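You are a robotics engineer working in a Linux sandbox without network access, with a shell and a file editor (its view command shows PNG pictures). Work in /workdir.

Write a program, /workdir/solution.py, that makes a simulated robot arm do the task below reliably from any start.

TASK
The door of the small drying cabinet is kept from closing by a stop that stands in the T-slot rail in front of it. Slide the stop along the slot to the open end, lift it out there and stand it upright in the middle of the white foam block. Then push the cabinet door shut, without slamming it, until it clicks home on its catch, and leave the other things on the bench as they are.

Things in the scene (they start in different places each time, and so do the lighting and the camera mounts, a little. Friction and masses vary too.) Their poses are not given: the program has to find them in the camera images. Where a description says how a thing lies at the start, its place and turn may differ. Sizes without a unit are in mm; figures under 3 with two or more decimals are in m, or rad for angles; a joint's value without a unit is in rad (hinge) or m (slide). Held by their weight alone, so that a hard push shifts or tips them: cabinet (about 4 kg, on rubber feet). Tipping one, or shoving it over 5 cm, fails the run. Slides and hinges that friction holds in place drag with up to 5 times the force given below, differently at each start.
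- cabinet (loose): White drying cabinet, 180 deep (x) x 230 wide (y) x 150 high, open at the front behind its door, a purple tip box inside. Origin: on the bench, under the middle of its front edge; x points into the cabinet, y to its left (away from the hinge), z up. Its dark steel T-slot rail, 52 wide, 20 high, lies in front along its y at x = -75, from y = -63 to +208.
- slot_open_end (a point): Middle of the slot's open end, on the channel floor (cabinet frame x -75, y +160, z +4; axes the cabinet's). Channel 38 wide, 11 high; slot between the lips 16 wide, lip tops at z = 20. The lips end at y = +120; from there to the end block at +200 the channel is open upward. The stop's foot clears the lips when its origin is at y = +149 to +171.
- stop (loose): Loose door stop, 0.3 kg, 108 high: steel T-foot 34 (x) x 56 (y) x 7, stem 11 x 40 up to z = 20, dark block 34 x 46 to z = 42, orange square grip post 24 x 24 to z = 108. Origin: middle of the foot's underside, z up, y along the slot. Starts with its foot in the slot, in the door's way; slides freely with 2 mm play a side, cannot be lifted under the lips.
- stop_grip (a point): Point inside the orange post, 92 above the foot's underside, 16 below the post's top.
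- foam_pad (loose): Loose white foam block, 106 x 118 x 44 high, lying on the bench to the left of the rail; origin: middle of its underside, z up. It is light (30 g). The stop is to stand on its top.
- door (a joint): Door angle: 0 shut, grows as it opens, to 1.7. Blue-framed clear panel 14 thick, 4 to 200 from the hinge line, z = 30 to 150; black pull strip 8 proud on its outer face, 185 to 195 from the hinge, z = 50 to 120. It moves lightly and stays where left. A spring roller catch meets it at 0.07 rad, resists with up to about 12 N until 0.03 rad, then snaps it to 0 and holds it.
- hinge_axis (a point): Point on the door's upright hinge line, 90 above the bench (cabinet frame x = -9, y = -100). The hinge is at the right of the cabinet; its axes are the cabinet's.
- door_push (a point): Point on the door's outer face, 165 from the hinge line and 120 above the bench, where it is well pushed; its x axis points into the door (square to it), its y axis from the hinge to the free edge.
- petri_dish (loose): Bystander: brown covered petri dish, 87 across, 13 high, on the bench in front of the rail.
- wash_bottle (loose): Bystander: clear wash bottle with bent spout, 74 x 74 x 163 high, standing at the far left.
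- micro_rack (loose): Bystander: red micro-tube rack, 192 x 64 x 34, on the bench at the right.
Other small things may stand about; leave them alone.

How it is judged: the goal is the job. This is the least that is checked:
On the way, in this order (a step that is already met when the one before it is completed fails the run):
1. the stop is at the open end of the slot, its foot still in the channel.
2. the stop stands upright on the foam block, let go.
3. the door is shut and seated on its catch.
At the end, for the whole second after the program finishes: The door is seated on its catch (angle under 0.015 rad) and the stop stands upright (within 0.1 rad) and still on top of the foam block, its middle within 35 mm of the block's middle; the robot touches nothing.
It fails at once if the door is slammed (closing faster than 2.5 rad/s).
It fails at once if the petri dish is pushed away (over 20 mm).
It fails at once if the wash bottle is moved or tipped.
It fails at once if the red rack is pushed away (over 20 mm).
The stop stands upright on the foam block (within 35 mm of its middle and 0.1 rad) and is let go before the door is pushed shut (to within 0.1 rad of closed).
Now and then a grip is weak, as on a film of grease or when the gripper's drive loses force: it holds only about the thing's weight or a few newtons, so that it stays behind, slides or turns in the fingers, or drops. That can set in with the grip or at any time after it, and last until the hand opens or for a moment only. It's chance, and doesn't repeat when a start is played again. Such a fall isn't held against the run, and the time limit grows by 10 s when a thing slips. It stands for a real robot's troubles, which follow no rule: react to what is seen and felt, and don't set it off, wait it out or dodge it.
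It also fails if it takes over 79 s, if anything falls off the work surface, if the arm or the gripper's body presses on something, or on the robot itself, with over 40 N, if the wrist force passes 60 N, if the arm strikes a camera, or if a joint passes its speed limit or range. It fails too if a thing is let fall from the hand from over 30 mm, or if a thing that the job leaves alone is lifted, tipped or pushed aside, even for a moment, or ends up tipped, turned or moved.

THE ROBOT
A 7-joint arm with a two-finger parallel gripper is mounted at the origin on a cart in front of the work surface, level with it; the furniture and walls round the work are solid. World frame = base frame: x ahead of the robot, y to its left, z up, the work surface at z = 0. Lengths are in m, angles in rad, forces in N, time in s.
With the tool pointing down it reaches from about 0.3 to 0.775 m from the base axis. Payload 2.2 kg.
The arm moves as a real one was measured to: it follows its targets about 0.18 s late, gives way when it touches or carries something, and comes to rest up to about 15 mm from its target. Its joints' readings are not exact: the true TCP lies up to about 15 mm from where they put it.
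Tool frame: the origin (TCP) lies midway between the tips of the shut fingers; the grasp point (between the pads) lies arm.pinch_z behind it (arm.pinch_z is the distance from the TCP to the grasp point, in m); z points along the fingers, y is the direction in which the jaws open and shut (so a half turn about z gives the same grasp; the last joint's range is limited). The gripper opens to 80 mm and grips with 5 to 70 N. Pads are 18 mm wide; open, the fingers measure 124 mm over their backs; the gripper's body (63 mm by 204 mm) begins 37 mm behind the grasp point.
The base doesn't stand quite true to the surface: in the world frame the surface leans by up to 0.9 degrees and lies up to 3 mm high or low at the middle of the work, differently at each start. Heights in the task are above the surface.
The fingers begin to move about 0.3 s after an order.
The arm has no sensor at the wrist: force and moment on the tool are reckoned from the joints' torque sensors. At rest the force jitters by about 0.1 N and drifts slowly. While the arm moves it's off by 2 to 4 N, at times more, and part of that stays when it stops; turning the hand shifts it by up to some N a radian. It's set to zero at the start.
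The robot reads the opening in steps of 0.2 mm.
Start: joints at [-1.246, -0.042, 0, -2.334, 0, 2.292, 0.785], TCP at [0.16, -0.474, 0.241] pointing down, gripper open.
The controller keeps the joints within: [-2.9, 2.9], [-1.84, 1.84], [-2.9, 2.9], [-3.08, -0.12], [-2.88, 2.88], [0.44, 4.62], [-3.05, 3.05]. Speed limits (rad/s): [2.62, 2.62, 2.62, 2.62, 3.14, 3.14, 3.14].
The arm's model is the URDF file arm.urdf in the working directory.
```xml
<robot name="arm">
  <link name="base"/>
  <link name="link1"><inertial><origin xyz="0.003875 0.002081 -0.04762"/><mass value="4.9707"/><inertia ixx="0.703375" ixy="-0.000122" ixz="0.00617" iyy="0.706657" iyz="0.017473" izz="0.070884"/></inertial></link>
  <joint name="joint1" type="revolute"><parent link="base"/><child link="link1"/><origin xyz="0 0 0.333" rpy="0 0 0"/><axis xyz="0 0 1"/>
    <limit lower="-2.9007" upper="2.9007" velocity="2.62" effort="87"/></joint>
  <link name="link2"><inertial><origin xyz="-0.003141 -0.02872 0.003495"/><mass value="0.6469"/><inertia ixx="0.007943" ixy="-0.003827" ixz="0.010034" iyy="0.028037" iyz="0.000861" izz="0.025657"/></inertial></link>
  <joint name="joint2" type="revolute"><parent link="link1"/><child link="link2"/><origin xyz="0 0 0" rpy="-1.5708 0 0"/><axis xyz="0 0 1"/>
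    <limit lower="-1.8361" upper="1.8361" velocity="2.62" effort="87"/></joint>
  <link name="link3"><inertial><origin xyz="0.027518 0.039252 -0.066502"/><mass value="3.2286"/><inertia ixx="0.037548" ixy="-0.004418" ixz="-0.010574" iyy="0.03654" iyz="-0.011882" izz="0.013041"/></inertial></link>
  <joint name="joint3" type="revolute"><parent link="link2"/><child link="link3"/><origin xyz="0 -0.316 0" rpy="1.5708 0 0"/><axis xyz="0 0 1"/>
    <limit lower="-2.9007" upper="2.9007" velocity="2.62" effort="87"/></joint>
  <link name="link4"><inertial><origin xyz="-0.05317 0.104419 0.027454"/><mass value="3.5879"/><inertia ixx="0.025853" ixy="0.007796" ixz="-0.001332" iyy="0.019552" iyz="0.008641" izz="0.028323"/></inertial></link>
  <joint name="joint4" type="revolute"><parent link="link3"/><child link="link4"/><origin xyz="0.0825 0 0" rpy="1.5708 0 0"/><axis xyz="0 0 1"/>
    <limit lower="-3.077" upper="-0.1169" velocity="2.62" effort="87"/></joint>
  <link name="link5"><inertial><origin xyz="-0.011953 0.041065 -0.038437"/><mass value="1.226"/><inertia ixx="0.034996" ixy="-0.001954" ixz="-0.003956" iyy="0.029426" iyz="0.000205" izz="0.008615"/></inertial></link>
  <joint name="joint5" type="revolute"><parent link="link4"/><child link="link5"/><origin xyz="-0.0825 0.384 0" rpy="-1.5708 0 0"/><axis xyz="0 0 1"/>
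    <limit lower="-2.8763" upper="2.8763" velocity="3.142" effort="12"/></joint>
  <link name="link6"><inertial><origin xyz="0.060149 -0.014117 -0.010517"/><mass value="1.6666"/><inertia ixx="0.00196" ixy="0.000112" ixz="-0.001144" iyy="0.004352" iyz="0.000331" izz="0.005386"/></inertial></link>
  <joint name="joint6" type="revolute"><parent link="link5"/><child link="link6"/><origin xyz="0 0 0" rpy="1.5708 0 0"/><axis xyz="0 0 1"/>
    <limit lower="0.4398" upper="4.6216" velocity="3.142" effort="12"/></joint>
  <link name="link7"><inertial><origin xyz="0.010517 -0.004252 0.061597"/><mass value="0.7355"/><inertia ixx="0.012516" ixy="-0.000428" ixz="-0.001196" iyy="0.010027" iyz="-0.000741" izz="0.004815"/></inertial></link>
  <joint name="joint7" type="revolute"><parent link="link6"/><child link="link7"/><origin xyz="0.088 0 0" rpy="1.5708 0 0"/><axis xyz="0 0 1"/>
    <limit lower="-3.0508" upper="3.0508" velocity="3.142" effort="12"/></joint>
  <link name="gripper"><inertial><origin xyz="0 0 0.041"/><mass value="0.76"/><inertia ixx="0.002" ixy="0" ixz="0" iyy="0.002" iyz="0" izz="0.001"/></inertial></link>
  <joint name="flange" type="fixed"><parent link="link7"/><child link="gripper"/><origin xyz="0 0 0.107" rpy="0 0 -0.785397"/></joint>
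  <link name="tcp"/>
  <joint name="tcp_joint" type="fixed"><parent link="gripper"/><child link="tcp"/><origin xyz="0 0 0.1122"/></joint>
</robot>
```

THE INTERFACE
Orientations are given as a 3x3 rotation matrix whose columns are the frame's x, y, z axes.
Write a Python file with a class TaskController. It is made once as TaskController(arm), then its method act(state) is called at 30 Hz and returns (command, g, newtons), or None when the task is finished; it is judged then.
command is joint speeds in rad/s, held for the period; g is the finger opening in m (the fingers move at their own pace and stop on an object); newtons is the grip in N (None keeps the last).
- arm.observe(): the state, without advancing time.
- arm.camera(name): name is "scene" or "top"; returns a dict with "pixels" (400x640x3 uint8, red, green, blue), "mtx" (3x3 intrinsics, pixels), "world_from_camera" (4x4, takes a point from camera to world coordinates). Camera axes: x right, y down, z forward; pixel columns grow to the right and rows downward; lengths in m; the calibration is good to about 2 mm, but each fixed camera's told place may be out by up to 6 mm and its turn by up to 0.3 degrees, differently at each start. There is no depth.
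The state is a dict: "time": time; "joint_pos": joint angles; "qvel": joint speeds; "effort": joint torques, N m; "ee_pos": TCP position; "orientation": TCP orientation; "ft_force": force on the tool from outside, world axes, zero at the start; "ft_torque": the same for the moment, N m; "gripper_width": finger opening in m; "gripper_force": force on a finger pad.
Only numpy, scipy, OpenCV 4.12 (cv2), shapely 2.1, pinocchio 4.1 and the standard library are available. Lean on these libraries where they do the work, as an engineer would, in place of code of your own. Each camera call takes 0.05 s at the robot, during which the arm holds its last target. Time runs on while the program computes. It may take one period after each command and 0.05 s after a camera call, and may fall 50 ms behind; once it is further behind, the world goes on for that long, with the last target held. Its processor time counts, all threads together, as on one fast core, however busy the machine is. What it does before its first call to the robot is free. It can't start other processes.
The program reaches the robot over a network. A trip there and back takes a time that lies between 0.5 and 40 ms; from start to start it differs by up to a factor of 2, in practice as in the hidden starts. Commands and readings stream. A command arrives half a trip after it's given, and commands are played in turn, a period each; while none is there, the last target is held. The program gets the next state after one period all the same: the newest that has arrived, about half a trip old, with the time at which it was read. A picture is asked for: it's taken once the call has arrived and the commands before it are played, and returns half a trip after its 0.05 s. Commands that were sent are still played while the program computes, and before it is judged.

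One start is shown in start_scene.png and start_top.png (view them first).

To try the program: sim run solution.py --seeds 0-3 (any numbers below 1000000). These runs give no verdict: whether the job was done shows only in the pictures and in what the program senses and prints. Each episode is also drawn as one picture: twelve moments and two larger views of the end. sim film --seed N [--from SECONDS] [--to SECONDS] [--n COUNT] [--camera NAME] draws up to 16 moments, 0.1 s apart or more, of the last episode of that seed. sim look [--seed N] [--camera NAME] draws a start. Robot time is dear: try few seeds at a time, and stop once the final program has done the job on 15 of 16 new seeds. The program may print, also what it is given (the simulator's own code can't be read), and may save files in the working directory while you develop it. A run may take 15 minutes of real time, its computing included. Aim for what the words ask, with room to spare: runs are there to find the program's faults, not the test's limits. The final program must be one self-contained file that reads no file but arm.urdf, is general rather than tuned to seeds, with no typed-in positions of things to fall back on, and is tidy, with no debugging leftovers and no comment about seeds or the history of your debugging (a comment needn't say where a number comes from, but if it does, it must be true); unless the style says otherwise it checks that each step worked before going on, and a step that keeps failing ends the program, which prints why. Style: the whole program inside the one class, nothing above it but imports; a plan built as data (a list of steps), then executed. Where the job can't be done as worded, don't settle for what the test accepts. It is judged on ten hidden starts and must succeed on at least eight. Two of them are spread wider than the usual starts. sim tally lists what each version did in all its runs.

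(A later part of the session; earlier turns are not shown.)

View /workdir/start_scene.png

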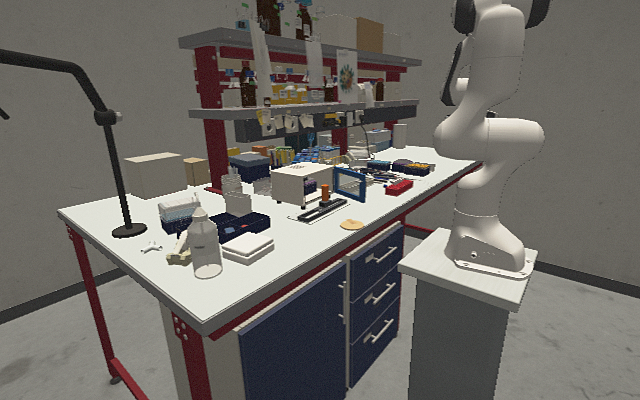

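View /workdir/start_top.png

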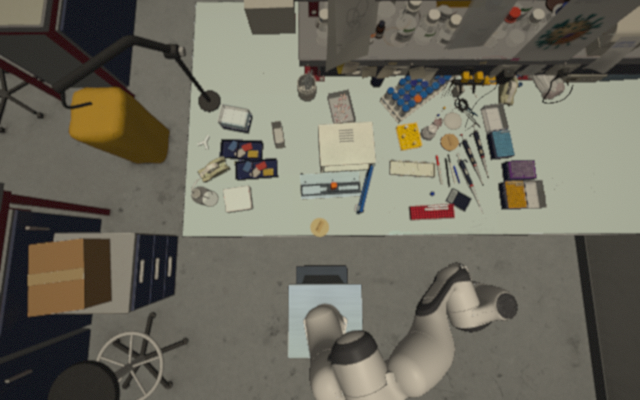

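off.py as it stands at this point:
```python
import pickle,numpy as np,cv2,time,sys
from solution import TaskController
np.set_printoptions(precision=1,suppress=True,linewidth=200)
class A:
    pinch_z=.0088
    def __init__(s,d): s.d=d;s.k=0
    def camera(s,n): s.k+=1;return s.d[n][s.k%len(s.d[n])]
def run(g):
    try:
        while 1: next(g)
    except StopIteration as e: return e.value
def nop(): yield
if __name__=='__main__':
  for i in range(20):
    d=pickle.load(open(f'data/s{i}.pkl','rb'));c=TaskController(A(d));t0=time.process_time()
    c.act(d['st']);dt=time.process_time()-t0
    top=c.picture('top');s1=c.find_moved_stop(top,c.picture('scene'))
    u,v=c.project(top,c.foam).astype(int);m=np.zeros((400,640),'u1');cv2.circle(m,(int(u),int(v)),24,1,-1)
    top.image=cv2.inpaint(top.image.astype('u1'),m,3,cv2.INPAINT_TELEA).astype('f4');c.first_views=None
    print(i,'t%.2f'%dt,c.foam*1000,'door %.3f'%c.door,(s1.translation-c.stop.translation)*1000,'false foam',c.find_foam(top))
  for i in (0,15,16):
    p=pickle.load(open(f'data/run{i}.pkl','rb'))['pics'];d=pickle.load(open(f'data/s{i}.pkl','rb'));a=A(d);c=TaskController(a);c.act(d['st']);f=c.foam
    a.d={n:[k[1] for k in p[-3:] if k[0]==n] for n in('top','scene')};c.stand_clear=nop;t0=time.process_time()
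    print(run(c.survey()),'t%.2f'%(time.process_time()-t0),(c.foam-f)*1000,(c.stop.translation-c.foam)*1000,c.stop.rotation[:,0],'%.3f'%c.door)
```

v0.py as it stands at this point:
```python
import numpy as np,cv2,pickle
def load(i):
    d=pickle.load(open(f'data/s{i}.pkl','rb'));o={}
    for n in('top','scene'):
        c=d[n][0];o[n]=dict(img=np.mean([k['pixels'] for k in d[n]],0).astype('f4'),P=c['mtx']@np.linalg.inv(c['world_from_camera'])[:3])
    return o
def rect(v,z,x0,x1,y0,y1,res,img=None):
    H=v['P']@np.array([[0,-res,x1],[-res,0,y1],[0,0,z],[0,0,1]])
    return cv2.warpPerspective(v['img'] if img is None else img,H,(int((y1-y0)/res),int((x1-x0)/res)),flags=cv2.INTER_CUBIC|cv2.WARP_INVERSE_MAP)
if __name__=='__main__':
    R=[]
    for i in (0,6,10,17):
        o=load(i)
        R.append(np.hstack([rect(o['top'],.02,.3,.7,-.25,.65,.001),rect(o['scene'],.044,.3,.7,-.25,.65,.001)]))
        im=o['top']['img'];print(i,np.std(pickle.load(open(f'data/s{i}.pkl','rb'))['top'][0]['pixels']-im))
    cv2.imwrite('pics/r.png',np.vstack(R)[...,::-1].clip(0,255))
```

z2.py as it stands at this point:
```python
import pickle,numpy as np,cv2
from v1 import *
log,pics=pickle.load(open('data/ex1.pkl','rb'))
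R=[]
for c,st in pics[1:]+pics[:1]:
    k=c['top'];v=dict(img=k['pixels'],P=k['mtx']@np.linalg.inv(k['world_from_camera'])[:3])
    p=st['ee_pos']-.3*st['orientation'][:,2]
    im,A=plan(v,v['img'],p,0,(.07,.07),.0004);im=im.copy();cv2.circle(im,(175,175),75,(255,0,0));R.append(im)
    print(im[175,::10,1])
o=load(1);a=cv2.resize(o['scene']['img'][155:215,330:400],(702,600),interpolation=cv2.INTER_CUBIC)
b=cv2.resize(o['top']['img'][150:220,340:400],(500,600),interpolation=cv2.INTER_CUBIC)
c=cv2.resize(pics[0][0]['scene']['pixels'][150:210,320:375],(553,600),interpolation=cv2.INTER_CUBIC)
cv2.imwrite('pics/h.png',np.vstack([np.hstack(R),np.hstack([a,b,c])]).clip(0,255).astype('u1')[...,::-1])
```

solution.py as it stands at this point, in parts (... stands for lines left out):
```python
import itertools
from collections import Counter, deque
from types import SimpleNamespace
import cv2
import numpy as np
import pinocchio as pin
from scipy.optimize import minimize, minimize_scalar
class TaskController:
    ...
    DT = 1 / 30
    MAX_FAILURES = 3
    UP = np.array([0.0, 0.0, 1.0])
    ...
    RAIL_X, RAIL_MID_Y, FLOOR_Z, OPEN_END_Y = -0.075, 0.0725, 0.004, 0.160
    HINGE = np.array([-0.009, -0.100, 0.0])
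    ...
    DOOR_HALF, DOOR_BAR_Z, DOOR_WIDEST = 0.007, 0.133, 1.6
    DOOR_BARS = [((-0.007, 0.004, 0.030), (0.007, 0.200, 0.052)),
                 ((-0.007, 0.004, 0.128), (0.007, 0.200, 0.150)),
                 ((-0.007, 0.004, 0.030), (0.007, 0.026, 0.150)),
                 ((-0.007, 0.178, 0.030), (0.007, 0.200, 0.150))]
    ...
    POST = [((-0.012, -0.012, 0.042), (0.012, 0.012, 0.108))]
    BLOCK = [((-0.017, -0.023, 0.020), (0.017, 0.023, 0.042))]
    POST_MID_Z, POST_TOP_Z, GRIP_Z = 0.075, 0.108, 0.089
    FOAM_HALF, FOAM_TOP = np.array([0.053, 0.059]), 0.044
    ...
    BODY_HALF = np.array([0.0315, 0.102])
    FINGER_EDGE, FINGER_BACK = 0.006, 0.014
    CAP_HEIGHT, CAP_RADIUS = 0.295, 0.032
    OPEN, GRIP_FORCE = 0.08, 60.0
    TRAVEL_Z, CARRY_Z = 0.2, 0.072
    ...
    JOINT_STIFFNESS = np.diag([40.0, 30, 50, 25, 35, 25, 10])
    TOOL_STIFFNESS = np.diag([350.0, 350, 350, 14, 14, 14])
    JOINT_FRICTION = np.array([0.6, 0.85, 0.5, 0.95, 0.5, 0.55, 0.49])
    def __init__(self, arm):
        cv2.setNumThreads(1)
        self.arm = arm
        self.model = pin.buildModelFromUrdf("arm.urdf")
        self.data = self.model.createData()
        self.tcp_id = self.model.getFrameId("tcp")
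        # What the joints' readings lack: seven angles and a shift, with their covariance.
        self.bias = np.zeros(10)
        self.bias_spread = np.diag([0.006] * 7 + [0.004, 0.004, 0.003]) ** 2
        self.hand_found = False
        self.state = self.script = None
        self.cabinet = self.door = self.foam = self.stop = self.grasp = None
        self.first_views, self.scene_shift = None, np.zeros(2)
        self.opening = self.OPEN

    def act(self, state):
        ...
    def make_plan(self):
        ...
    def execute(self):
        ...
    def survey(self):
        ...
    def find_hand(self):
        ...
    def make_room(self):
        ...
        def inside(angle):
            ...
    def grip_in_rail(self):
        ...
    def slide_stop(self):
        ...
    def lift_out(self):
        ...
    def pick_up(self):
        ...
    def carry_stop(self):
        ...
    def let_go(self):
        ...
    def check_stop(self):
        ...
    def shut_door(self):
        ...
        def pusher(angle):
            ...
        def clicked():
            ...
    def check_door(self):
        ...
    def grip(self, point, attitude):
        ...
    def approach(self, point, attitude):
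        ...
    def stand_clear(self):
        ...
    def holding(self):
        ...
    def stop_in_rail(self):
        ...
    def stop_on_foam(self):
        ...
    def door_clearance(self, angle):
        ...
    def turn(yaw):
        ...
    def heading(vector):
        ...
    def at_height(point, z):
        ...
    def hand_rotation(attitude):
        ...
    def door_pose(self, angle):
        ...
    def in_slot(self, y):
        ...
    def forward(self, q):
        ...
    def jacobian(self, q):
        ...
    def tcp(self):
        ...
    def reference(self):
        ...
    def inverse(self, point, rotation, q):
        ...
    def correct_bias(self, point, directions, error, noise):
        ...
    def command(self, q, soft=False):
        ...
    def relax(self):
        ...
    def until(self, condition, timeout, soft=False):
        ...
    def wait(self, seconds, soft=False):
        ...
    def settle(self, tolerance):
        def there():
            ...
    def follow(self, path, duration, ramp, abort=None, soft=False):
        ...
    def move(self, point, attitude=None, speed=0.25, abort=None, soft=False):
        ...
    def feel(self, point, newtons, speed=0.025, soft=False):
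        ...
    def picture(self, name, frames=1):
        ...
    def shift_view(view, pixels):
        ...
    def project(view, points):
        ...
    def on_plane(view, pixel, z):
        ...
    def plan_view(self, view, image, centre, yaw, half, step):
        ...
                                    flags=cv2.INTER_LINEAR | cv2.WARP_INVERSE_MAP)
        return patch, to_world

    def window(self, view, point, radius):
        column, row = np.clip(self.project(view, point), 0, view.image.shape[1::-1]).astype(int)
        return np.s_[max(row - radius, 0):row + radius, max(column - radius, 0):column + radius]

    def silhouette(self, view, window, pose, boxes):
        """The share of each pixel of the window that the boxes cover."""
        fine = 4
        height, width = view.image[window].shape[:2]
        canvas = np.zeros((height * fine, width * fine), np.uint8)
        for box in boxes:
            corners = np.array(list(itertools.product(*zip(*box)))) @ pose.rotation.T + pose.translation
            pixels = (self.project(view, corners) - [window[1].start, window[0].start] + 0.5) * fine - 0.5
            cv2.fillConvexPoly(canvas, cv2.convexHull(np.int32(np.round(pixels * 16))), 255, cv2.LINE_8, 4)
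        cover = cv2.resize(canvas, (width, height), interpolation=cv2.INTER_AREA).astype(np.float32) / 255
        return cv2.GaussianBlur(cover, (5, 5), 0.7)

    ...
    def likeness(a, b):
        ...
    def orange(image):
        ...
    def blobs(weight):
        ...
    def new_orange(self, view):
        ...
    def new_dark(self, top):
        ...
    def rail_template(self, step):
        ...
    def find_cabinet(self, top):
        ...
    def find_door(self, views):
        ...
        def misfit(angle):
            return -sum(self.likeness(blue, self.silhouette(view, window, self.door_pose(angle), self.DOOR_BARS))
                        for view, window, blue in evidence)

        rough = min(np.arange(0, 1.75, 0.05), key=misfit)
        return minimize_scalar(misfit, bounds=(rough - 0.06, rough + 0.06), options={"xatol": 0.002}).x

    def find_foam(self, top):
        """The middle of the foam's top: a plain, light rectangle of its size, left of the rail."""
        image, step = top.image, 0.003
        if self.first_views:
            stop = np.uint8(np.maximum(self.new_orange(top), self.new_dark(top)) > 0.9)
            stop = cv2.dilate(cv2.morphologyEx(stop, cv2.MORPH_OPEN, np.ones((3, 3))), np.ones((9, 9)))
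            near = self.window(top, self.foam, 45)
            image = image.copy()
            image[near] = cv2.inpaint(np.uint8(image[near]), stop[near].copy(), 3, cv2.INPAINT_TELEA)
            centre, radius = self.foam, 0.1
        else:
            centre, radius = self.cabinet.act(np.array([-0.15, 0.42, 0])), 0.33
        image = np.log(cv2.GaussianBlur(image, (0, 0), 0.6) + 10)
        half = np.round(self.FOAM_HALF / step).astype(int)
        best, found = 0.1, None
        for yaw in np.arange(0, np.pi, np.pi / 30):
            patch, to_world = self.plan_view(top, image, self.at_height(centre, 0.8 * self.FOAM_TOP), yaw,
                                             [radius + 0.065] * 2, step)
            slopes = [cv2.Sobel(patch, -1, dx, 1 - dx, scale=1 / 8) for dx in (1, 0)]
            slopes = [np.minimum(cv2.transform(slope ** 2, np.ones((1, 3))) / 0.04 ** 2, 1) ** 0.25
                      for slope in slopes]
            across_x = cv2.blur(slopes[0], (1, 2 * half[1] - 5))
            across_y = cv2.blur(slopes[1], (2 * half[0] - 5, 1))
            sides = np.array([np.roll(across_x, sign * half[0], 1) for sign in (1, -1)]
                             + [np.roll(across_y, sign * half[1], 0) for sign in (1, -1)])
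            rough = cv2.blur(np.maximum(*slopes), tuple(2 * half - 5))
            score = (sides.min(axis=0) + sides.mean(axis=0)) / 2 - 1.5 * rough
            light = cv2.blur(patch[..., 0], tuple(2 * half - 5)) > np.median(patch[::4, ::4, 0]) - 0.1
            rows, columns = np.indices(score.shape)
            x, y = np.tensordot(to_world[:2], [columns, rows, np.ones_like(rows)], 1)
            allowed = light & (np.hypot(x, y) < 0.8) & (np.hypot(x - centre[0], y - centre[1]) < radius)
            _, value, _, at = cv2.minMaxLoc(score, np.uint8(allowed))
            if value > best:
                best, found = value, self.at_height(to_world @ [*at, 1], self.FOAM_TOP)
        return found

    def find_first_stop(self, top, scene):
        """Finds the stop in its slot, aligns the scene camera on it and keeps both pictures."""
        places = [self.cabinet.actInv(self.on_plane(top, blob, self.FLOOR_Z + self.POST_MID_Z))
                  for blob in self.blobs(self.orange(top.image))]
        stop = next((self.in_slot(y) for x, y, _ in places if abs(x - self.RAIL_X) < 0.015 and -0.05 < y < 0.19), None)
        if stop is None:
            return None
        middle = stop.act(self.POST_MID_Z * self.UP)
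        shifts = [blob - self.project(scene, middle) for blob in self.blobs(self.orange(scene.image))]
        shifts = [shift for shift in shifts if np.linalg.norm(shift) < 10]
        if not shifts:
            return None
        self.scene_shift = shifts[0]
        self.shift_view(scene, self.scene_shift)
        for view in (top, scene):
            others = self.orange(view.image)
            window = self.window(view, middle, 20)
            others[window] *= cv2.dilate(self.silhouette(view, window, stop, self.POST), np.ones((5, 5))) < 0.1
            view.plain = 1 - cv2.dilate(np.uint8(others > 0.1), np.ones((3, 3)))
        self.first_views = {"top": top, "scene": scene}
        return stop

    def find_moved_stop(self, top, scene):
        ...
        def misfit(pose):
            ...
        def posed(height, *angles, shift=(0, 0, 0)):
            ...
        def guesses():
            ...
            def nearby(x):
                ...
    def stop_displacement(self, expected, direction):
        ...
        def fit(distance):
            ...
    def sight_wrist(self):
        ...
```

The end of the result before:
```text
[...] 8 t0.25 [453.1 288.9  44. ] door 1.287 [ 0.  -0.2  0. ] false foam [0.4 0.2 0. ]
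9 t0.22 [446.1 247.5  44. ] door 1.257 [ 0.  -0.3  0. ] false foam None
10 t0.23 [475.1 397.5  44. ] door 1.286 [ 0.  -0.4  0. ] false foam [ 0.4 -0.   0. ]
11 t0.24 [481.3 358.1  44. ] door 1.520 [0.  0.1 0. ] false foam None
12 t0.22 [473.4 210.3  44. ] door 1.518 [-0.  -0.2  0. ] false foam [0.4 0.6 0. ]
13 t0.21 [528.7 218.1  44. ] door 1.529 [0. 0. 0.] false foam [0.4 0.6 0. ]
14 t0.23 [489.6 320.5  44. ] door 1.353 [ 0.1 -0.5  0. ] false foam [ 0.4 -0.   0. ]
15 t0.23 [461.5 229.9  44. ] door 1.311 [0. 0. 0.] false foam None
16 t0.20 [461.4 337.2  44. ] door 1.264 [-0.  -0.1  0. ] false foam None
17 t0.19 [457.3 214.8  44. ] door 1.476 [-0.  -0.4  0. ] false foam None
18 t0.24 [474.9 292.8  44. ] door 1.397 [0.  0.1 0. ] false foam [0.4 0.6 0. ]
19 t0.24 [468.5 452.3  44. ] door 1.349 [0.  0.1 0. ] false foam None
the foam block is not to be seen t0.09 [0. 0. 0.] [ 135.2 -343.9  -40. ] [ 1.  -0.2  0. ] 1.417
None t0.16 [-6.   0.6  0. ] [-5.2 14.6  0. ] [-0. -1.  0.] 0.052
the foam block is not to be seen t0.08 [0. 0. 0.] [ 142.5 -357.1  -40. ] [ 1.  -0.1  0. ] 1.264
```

```bash
cd /workdir; python3 - <<'E'
s=open('solution.py').read()
a=s.index("    def find_foam");b=s.index("    def find_first_stop")
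s=s[:a]+'''    def find_foam(self, top):
        """The middle of the foam's top: a plain, light rectangle of its size, left of the rail."""
        step, uncovered = 0.003, np.ones(top.image.shape[:2], np.float32)
        centre, radius = self.cabinet.act(np.array([-0.15, 0.42, 0])), 0.33
        if self.first_views:
            stop = np.uint8(np.maximum(self.new_orange(top), self.new_dark(top)) > 0.9)
            uncovered -= cv2.dilate(stop, cv2.getStructuringElement(cv2.MORPH_ELLIPSE, (11, 11)))
            centre, radius = self.foam, 0.08
        image = np.dstack([np.log(cv2.GaussianBlur(top.image, (0, 0), 0.6) + 10), uncovered])
        half = np.round(self.FOAM_HALF / step).astype(int)
        inner = tuple(2 * half - 7)
        best, found = 0.12, None
        for yaw in np.arange(0, np.pi, np.pi / 30):
            patch, to_world = self.plan_view(top, image, self.at_height(centre, 0.8 * self.FOAM_TOP), yaw,
                                             [radius + 0.065] * 2, step)
            usable = patch[..., 3]

            def mean(values, size):
                return cv2.blur(values * usable, size) / (cv2.blur(usable, size) + 1e-3)

            slopes = [cv2.Sobel(patch, -1, dx, 1 - dx, scale=1 / 8) for dx in (1, 0)]
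            slopes = [np.minimum(cv2.transform(slope ** 2, np.array([[1.0, 1, 1, 0]])) / 0.04 ** 2, 1) ** 0.25
                      for slope in slopes]
            across_x, across_y = mean(slopes[0], (1, inner[1])), mean(slopes[1], (inner[0], 1))
            sides = np.array([np.roll(across_x, sign * half[0], 1) for sign in (1, -1)]
                             + [np.roll(across_y, sign * half[1], 0) for sign in (1, -1)])
            lighter = mean(patch[..., 0], inner) - np.median(patch[::4, ::4, 0])
            score = (sides.min(axis=0) + sides.mean(axis=0)) / 2 - 1.5 * mean(np.maximum(*slopes), inner)
            score += 2 * np.minimum(lighter - 0.06, 0)
            rows, columns = np.indices(score.shape)
            x, y = np.tensordot(to_world[:2], [columns, rows, np.ones_like(rows)], 1)
            allowed = (np.hypot(x, y) < 0.8) & (np.hypot(x - centre[0], y - centre[1]) < radius)
            _, value, _, at = cv2.minMaxLoc(score, np.uint8(allowed))
            if value > best:
                best, found = value, self.at_height(to_world @ [*at, 1], self.FOAM_TOP)
        return found

'''+s[b:]
open('solution.py','w').write(s)
open('dbg.py','w').write(s.replace("best, found = 0.12, None","best, found = -1, None").replace("        return found\n","        print('score %.2f'%best,end=' ');return found\n"))
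E
sed 's/from solution/from dbg/' off.py > off2.py; OMP_NUM_THREADS=1 python3 off2.py | sed 's/0.0 s  survey the bench: done//' | paste - -
```

```text
score 0.34   	score 0.16 0 t0.32 [488.3 339.6  44. ] door 1.417 [0. 0. 0.] false foam [0.4 0.6 0. ]
score 0.49   	score 0.16 1 t0.28 [482.6 397.3  44. ] door 1.418 [ 0.1 -0.4  0. ] false foam [0.4 0.6 0. ]
score 0.48   	score 0.18 2 t0.25 [472.4 361.1  44. ] door 1.342 [0.  0.1 0. ] false foam [0.6 0.4 0. ]
score 0.47   	score 0.18 3 t0.27 [458.5 340.5  44. ] door 1.473 [-0.  -0.3  0. ] false foam [0.4 0.5 0. ]
score 0.47   	score 0.21 4 t0.25 [504.6 420.1  44. ] door 1.253 [-0. -0.  0.] false foam [0.6 0.5 0. ]
score 0.52   	score 0.17 5 t0.26 [466.8 290.9  44. ] door 1.274 [-0.  -0.3  0. ] false foam [0.4 0.6 0. ]
score 0.45   	score 0.06 6 t0.25 [443.8 382.6  44. ] door 1.457 [-0.  -0.2  0. ] false foam [0.4 0.2 0. ]
score 0.58   	score 0.17 7 t0.26 [496.3 313.1  44. ] door 1.497 [-0. -0.  0.] false foam [0.4 0.6 0. ]
score 0.45   	score 0.19 8 t0.30 [453.1 288.9  44. ] door 1.287 [ 0.  -0.2  0. ] false foam [0.4 0.2 0. ]
score 0.51   	score 0.07 9 t0.27 [446.1 247.5  44. ] door 1.257 [ 0.  -0.3  0. ] false foam [0.4 0.6 0. ]
score 0.48   	score 0.15 10 t0.28 [474.5 403.5  44. ] door 1.286 [ 0.  -0.4  0. ] false foam [ 0.4 -0.   0. ]
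score 0.48   	score 0.10 11 t0.30 [481.3 358.1  44. ] door 1.520 [0.  0.1 0. ] false foam [0.8 0.1 0. ]
score 0.50   	score 0.08 12 t0.28 [473.4 210.3  44. ] door 1.518 [-0.  -0.2  0. ] false foam [0.4 0.6 0. ]
score 0.50   	score 0.17 13 t0.30 [534.4 219.9  44. ] door 1.529 [0. 0. 0.] false foam [0.4 0.6 0. ]
score 0.42   	score 0.16 14 t0.29 [489.6 320.5  44. ] door 1.353 [ 0.1 -0.5  0. ] false foam [ 0.4 -0.   0. ]
score 0.49   	score 0.12 15 t0.30 [459.4 234.8  44. ] door 1.311 [0. 0. 0.] false foam [0.4 0.6 0. ]
score 0.55   	score 0.10 16 t0.31 [469.9 337.6  44. ] door 1.264 [-0.  -0.1  0. ] false foam [0.4 0.6 0. ]
score 0.43   	score 0.01 17 t0.29 [456.9 219.4  44. ] door 1.476 [-0.  -0.4  0. ] false foam [0.4 0.6 0. ]
score 0.48   	score 0.17 18 t0.30 [474.9 292.8  44. ] door 1.397 [0.  0.1 0. ] false foam [0.4 0.6 0. ]
score 0.49   	score 0.06 19 t0.29 [468.5 452.3  44. ] door 1.349 [0.  0.1 0. ] false foam [0.4 0.5 0. ]
score 0.34   	score -0.01 None t0.17 [-2.2  8.2  0. ] [-8.6  1.5  0. ] [ 0. -1.  0.] 0.001
score 0.49   	score 0.35 None t0.17 [0.6 2.9 0. ] [-9.6  7.4  0. ] [-0. -1.  0.] 0.052
score 0.55   	score 0.35 None t0.16 [-4.   4.5  0. ] [-13.2  -1.8   0. ] [-0.3 -1.   0. ] 0.052
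```

```bash
cd /workdir; python3 - <<'E'
s=open('solution.py').read()
a=s.index("    def find_foam");b=s.index("    def find_first_stop")
s=s[:a]+'''    def best_rectangle(self, top, image, centre, radius, step, rate):
        """(score, place) of the best foam-sized rectangle within radius; rate scores a level patch."""
        half, results = np.round(self.FOAM_HALF / step).astype(int), []
        for yaw in np.arange(0, np.pi, np.pi / 30):
            patch, to_world = self.plan_view(top, image, self.at_height(centre, self.FOAM_TOP), yaw,
                                             [radius + 0.065] * 2, step)
            score = rate(patch, half)
            rows, columns = np.indices(score.shape)
            x, y = np.tensordot(to_world[:2], [columns, rows, np.ones_like(rows)], 1)
            allowed = (np.hypot(x, y) < 0.8) & (np.hypot(x - centre[0], y - centre[1]) < radius)
            _, value, _, at = cv2.minMaxLoc(score, np.uint8(allowed))
            results.append((value, to_world @ [*at, 1]))
        return max(results, key=lambda result: result[0])

    def spot_foam(self, top):
        """Roughly where the foam is: a plain, light rectangle with four edges, left of the rail."""
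        def rate(patch, half):
            inner = tuple(2 * half - 7)
            slopes = [cv2.transform(cv2.Sobel(patch, -1, dx, 1 - dx, scale=1 / 8) ** 2, np.ones((1, 3)))
                      for dx in (1, 0)]
            edges = [np.minimum(slope / 0.04 ** 2, 1) ** 0.25 for slope in slopes]
            across_x, across_y = cv2.blur(edges[0], (1, inner[1])), cv2.blur(edges[1], (inner[0], 1))
            sides = np.array([np.roll(across_x, sign * half[0], 1) for sign in (1, -1)]
                             + [np.roll(across_y, sign * half[1], 0) for sign in (1, -1)])
            lighter = cv2.blur(patch[..., 0], inner) - np.median(patch[::4, ::4, 0])
            return ((sides.min(axis=0) + sides.mean(axis=0)) / 2 - 1.5 * cv2.blur(np.maximum(*edges), inner)
                    + 2 * np.minimum(lighter - 0.06, 0))

        image = np.log(cv2.GaussianBlur(top.image, (0, 0), 0.6) + 10)
        score, place = self.best_rectangle(top, image, self.cabinet.act(np.array([-0.15, 0.42, 0])), 0.33, 0.003, rate)
        return place if score > 0.15 else None

    def find_foam(self, top):
        """The middle of the foam's top, from its colour, which is learnt at the first sight."""
        if self.foam is None:
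            near, radius = self.spot_foam(top), 0.02
            if near is None:
                return None
            self.foam_tint = self.colour(top, near, 7) / self.colour(top, near, 45)
        else:
            near, radius = self.foam, 0.08
        bench = self.colour(top, near, 45)
        unlike = np.linalg.norm(top.image / bench - self.foam_tint, axis=2) / np.linalg.norm(self.foam_tint - 1)
        votes = np.clip(1.5 - 2.5 * unlike, -1, 1).astype(np.float32)
        if self.first_views:
            stop = np.uint8(np.maximum(self.new_orange(top), self.new_dark(top)) > 0.9)
            votes *= 1 - cv2.dilate(stop, np.ones((5, 5)))
        score, place = self.best_rectangle(
            top, votes, near, radius, 0.002,
            lambda patch, half: cv2.GaussianBlur(cv2.blur(patch, tuple(2 * half - 1)), (0, 0), 2))
        return place if score > 0.15 else None

'''+s[b:]
s=s.replace('''    def silhouette(self''','''    def colour(self, view, point, radius):
        return np.median(view.image[self.window(view, point, radius)], axis=(0, 1))

    def silhouette(self''')
s=s.replace("self.cabinet = self.door = self.foam = self.stop = self.grasp = None","self.cabinet = self.door = self.foam = self.foam_tint = self.stop = self.grasp = None")
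open('solution.py','w').write(s)
open('dbg.py','w').write(s.replace("        return place if","        print('score %.2f'%score,end=' ');self.dbg=locals()\n        return place if"))
E
cat > off2.py <<'E'
from off import *
from dbg import TaskController
T=[]
def show(c,top):
    im,_=c.plan_view(top,np.dstack([top.image,c.dbg['votes']*127+128]),c.foam,0,(.1,.1),.001);im=np.vstack([im[...,:3],np.repeat(im[...,3:],3,2)]).astype('u1').copy()
    for y in(100,301): cv2.circle(im,(100,y),52,(255,0,0))
    T.append(im)
for i in range(20):
    d=pickle.load(open(f'data/s{i}.pkl','rb'));c=TaskController(A(d));c.act(d['st']);print(i,c.foam*1000,(c.foam_tint*100));show(c,c.picture('top'))
for i in (0,15,16):
    p=pickle.load(open(f'data/run{i}.pkl','rb'))['pics'];d=pickle.load(open(f'data/s{i}.pkl','rb'));a=A(d);c=TaskController(a);c.act(d['st']);f=c.foam
    a.d={n:[k[1] for k in p[-3:] if k[0]==n] for n in('top','scene')};c.stand_clear=nop;t0=time.process_time()
    print(run(c.survey()),'t%.2f'%(time.process_time()-t0),(c.foam-f)*1000,(c.stop.translation-c.foam)*1000,c.stop.rotation[:,0],'%.3f'%c.door);show(c,c.picture('top'))
T+=[T[0]*0];cv2.imwrite('pics/h.png',np.vstack([np.hstack(T[i:i+8]) for i in range(0,24,8)])[...,::-1])
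E
OMP_NUM_THREADS=1 python3 off2.py | sed 's/0.0 s  survey the bench: done//' | paste - -
cat > kin.py <<'E'
from off import *
import pinocchio as pin
d=pickle.load(open('data/s0.pkl','rb'))
for pos in ([.58,.15],[.42,.15],[.5,.3],[.45,.42]):
  for h in np.arange(-3.14,3.1,.785):
    c=TaskController(A(d));c.act(d['st']);st=dict(d['st']);c.state=st;L=[]
    orig=c.command
    def cmd(q,soft=False):
        r=orig(q,soft);st['joint_pos']=q;st['qvel']=q*0;st['gripper_width']=.024 if c.opening==0 else .08;st['gripper_force']=60
        L.append((q,c.speed,np.linalg.norm(pin.log3(c.reference().rotation@c.hand_rotation(c.attitude).T))));return r
    c.command=cmd;c.attitude=np.array(c.attitude);run(c.move(np.array([.4,0,.2]),(1.,0)));L.clear()
    R=pin.rpy.rpyToMatrix(0,np.pi/2,h);c.stop=pin.SE3(R,np.r_[pos,.016]-.075*R[:,2])
    w=run(c.pick_up());w2=run(c.carry_stop());S=c.reference()*c.grasp;n=len(L);c.holding=lambda:False;run(c.let_go());run(c.stand_clear())
    Q=np.array([l[0] for l in L]);print(pos,'%.1f'%h,w,w2,'T%.1f'%(n/30),'vmax %.2f'%abs(np.array([l[1] for l in L])/c.model.velocityLimit).max(),'oerr %.2f'%max(l[2] for l in L),'margin %.2f'%min((Q-c.model.lowerPositionLimit).min(),(c.model.upperPositionLimit-Q).min()),(S.translation-c.foam)*1000,S.rotation[2,2].round(3),Q[n-1],Q[-1])
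E
python3 kin.py | grep -v survey
```

View /workdir/pics/h.png

```text
score 0.35 score 0.69   	0 [484.4 347.9  44. ] [111.5 106.9 106.4]
score 0.46 score 0.73   	1 [485.8 403.   44. ] [114.7 110.1 109.9]
score 0.47 score 0.73   	2 [473.4 370.   44. ] [114.6 109.6 109.9]
score 0.43 score 0.69   	3 [456.1 345.3  44. ] [116.6 111.4 110.9]
score 0.46 score 0.77   	4 [500.6 421.2  44. ] [114.8 109.8 109.4]
score 0.50 score 0.78   	5 [467.6 293.   44. ] [114.5 109.7 109.1]
score 0.44 score 0.77   	6 [439.1 386.9  44. ] [114.3 109.5 109.1]
score 0.52 score 0.80   	7 [495.5 312.5  44. ] [114.7 109.5 109.1]
score 0.41 score 0.71   	8 [456.2 295.2  44. ] [114.5 109.9 109.3]
score 0.49 score 0.78   	9 [448.8 252.6  44. ] [114.7 110.  109.5]
score 0.49 score 0.74   	10 [478.6 402.9  44. ] [114.4 111.7 111.3]
score 0.45 score 0.72   	11 [482.4 362.2  44. ] [114.7 109.5 110.4]
score 0.51 score 0.75   	12 [478.  215.8  44. ] [114.3 109.5 108.9]
score 0.52 score 0.76   	13 [533.2 223.7  44. ] [113.7 109.6 108.8]
score 0.42 score 0.71   	14 [495.6 324.5  44. ] [114.5 111.9 111.5]
score 0.47 score 0.79   	15 [461.2 235.7  44. ] [113.9 109.  108.6]
score 0.52 score 0.77   	16 [467.6 341.   44. ] [115.  109.7 109.3]
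score 0.40 score 0.75   	17 [458.2 220.4  44. ] [113.9 109.  110. ]
score 0.47 score 0.68   	18 [479.2 295.3  44. ] [115.1 110.6 110.1]
score 0.49 score 0.75   	19 [469.9 459.2  44. ] [114.7 110.5 110.9]
score 0.35 score 0.69   	score 0.32 None t0.16 [0. 0. 0.] [-6.9  1.3  0. ] [ 0. -1.  0.] 0.001
score 0.47 score 0.79   	score 0.46 None t0.16 [0. 0. 0.] [-10.8   9.5   0. ] [-0. -1.  0.] 0.052
score 0.52 score 0.77   	score 0.40 None t0.18 [0. 0. 0.] [-14.9  -0.8   0. ] [-0.3 -1.   0. ] 0.052
[0.58, 0.15] -3.1 None None T11.8 vmax 0.64 oerr 0.00 margin 0.33 [ 0. -0. 28.] 1.0 [ 0.4  0.4  0.1 -2.2  1.6  2.3 -1.7] [-0.3 -0.3  0.  -2.7  0.   2.4 -1.1]
[0.58, 0.15] -2.4 None None T13.2 vmax 6.77 oerr 1.53 margin 0.12 [ 0. -0. 28.] 1.0 [-0.3  0.5  0.8 -2.2  1.4  2.5 -1.6] [-1.  -0.5  0.8 -2.7  0.5  2.3 -1.4]
[0.58, 0.15] -1.6 None None T13.5 vmax 0.56 oerr 0.00 margin 0.33 [ 0. -0. 28.] 1.0 [ 0.4  0.4  0.1 -2.2  1.6  2.3 -1.7] [-0.3 -0.3  0.1 -2.7  0.   2.4 -1.1]
[0.58, 0.15] -0.8 None None T12.2 vmax 0.56 oerr 0.00 margin 0.33 [ 0. -0. 28.] 1.0 [ 0.4  0.4  0.1 -2.2  1.6  2.3 -1.7] [-0.3 -0.3  0.1 -2.7  0.   2.4 -1.1]
[0.58, 0.15] 0.0 None None T11.1 vmax 0.67 oerr 0.00 margin 0.33 [ 0. -0. 28.] 1.0 [ 0.4  0.4  0.1 -2.2  1.6  2.3 -1.7] [-0.3 -0.3  0.1 -2.7  0.   2.4 -1.1]
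[0.58, 0.15] 0.8 None None T10.5 vmax 0.64 oerr 0.00 margin 0.33 [ 0. -0. 28.] 1.0 [ 0.4  0.4  0.1 -2.2  1.6  2.3 -1.7] [-0.3 -0.3  0.1 -2.7  0.   2.4 -1.1]
[0.58, 0.15] 1.6 None None T10.1 vmax 0.57 oerr 0.00 margin 0.33 [ 0. -0. 28.] 1.0 [ 0.4  0.4  0.1 -2.2  1.6  2.3 -1.7] [-0.3 -0.3  0.  -2.7  0.   2.4 -1.1]
[0.58, 0.15] 2.4 None None T10.6 vmax 0.58 oerr 0.00 margin 0.33 [ 0. -0. 28.] 1.0 [ 0.4  0.4  0.1 -2.2  1.6  2.3 -1.7] [-0.3 -0.3  0.  -2.7  0.   2.4 -1.1]
[0.42, 0.15] -3.1 None None T11.8 vmax 0.83 oerr 0.00 margin 0.21 [-0. -0. 28.] 1.0 [ 0.4  0.4  0.  -2.2  1.6  2.2 -1.7] [-0.3 -0.3  0.  -2.7  0.   2.4 -1.1]
[0.42, 0.15] -2.4 None None T13.6 vmax 1.72 oerr 1.80 margin 0.12 [-0. -0. 28.] 0.879 [ 1.6  1.3 -1.4 -1.9  2.4  1.4 -1.1] [ 1.6  1.1 -1.9 -2.6  1.1  1.8 -1.8]
[0.42, 0.15] -1.6 None None T13.5 vmax 0.70 oerr 0.00 margin 0.33 [-0. -0. 28.] 1.0 [ 0.4  0.4  0.  -2.2  1.6  2.2 -1.7] [-0.3 -0.3  0.  -2.7  0.   2.4 -1.1]
[0.42, 0.15] -0.8 None None T12.1 vmax 0.70 oerr 0.00 margin 0.33 [-0. -0. 28.] 1.0 [ 0.4  0.4  0.  -2.2  1.6  2.2 -1.7] [-0.3 -0.3  0.  -2.7  0.   2.4 -1.1]
[0.42, 0.15] 0.0 None None T10.9 vmax 0.70 oerr 0.00 margin 0.33 [-0. -0. 28.] 1.0 [ 0.4  0.4  0.  -2.2  1.6  2.2 -1.7] [-0.3 -0.3  0.  -2.7  0.   2.4 -1.1]
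[0.42, 0.15] 0.8 None None T10.1 vmax 0.71 oerr 0.00 margin 0.33 [-0. -0. 28.] 1.0 [ 0.4  0.4  0.  -2.2  1.6  2.2 -1.7] [-0.3 -0.3  0.  -2.7  0.   2.4 -1.1]
[0.42, 0.15] 1.6 None None T9.8 vmax 0.72 oerr 0.00 margin 0.33 [-0. -0. 28.] 1.0 [ 0.4  0.4  0.  -2.2  1.6  2.2 -1.7] [-0.3 -0.3  0.  -2.7  0.   2.4 -1.1]
[0.42, 0.15] 2.4 None None T10.5 vmax 0.72 oerr 0.00 margin 0.33 [-0. -0. 28.] 1.0 [ 0.4  0.4  0.  -2.2  1.6  2.2 -1.7] [-0.3 -0.3  0.  -2.7  0.   2.4 -1.1]
[0.5, 0.3] -3.1 None None T10.8 vmax 0.73 oerr 0.00 margin 0.33 [-0. -0. 28.] 1.0 [ 0.4  0.4  0.1 -2.2  1.6  2.3 -1.7] [-0.3 -0.3  0.  -2.7  0.   2.4 -1.1]
[0.5, 0.3] -2.4 None None T11.8 vmax 2.49 oerr 1.49 margin 0.12 [-0.  0. 28.] 0.896 [ 1.6  1.7 -1.5 -2.2  2.7  1.1 -1.1] [ 1.5  1.3 -1.8 -2.6  1.2  1.7 -1.9]
[0.5, 0.3] -1.6 None None T12.5 vmax 0.72 oerr 0.00 margin 0.33 [ 0. -0. 28.] 1.0 [ 0.4  0.4  0.1 -2.2  1.6  2.3 -1.7] [-0.3 -0.3  0.1 -2.7  0.   2.4 -1.1]
[0.5, 0.3] -0.8 None None T11.2 vmax 0.71 oerr 0.00 margin 0.33 [ 0. -0. 28.] 1.0 [ 0.4  0.4  0.1 -2.2  1.6  2.3 -1.7] [-0.3 -0.3  0.1 -2.7  0.   2.4 -1.1]
[0.5, 0.3] 0.0 None None T10.2 vmax 0.71 oerr 0.00 margin 0.33 [ 0. -0. 28.] 1.0 [ 0.4  0.4  0.1 -2.2  1.6  2.3 -1.7] [-0.3 -0.3  0.1 -2.7  0.   2.4 -1.1]
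[0.5, 0.3] 0.8 None None T9.7 vmax 0.71 oerr 0.00 margin 0.33 [ 0. -0. 28.] 1.0 [ 0.4  0.4  0.1 -2.2  1.6  2.3 -1.7] [-0.3 -0.3  0.1 -2.7  0.   2.4 -1.1]
[0.5, 0.3] 1.6 None None T9.3 vmax 0.72 oerr 0.00 margin 0.33 [ 0. -0. 28.] 1.0 [ 0.4  0.4  0.1 -2.2  1.6  2.3 -1.7] [-0.3 -0.3  0.  -2.7  0.   2.4 -1.1]
[0.5, 0.3] 2.4 None None T9.6 vmax 0.73 oerr 0.00 margin 0.33 [-0. -0. 28.] 1.0 [ 0.4  0.4  0.1 -2.2  1.6  2.3 -1.7] [-0.3 -0.3  0.  -2.7  0.   2.4 -1.1]
[0.45, 0.42] -3.1 None None T11.0 vmax 0.88 oerr 0.00 margin 0.33 [-0.  0. 28.] 1.0 [ 0.4  0.4  0.1 -2.2  1.6  2.3 -1.7] [-0.3 -0.3  0.  -2.7  0.   2.4 -1.1]
[0.45, 0.42] -2.4 None None T12.2 vmax 1.18 oerr 0.00 margin 0.23 [-0.  0. 28.] 1.0 [ 0.5  0.4 -0.1 -2.2  1.6  2.2 -1.7] [-0.2 -0.3 -0.1 -2.7 -0.1  2.4 -1. ]
[0.45, 0.42] -1.6 None None T13.4 vmax 5.55 oerr 1.21 margin 0.12 [-0.  0. 28.] 1.0 [-0.8  1.2  1.2 -2.3 -0.4  3.  -0.4] [-2.1  1.2  1.9 -2.6 -1.2  1.7 -0.2]
[0.45, 0.42] -0.8 None None T11.3 vmax 0.84 oerr 0.00 margin 0.33 [-0.  0. 28.] 1.0 [ 0.4  0.4  0.1 -2.2  1.6  2.3 -1.7] [-0.3 -0.3  0.1 -2.7  0.   2.4 -1.1]
[0.45, 0.42] 0.0 None None T10.6 vmax 0.84 oerr 0.00 margin 0.33 [-0.  0. 28.] 1.0 [ 0.4  0.4  0.1 -2.2  1.6  2.3 -1.7] [-0.3 -0.3  0.1 -2.7  0.   2.4 -1.1]
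[0.45, 0.42] 0.8 None None T10.2 vmax 0.85 oerr 0.00 margin 0.33 [-0.  0. 28.] 1.0 [ 0.4  0.4  0.1 -2.2  1.6  2.3 -1.7] [-0.3 -0.3  0.1 -2.7  0.   2.4 -1.1]
[0.45, 0.42] 1.6 None None T9.9 vmax 0.86 oerr 0.00 margin 0.33 [-0.  0. 28.] 1.0 [ 0.4  0.4  0.1 -2.2  1.6  2.3 -1.7] [-0.3 -0.3  0.1 -2.7  0.   2.4 -1.1]
[0.45, 0.42] 2.4 None None T10.2 vmax 0.87 oerr 0.00 margin 0.33 [-0.  0. 28.] 1.0 [ 0.4  0.4  0.1 -2.2  1.6  2.3 -1.7] [-0.3 -0.3  0.1 -2.7  0.   2.4 -1.1]
```

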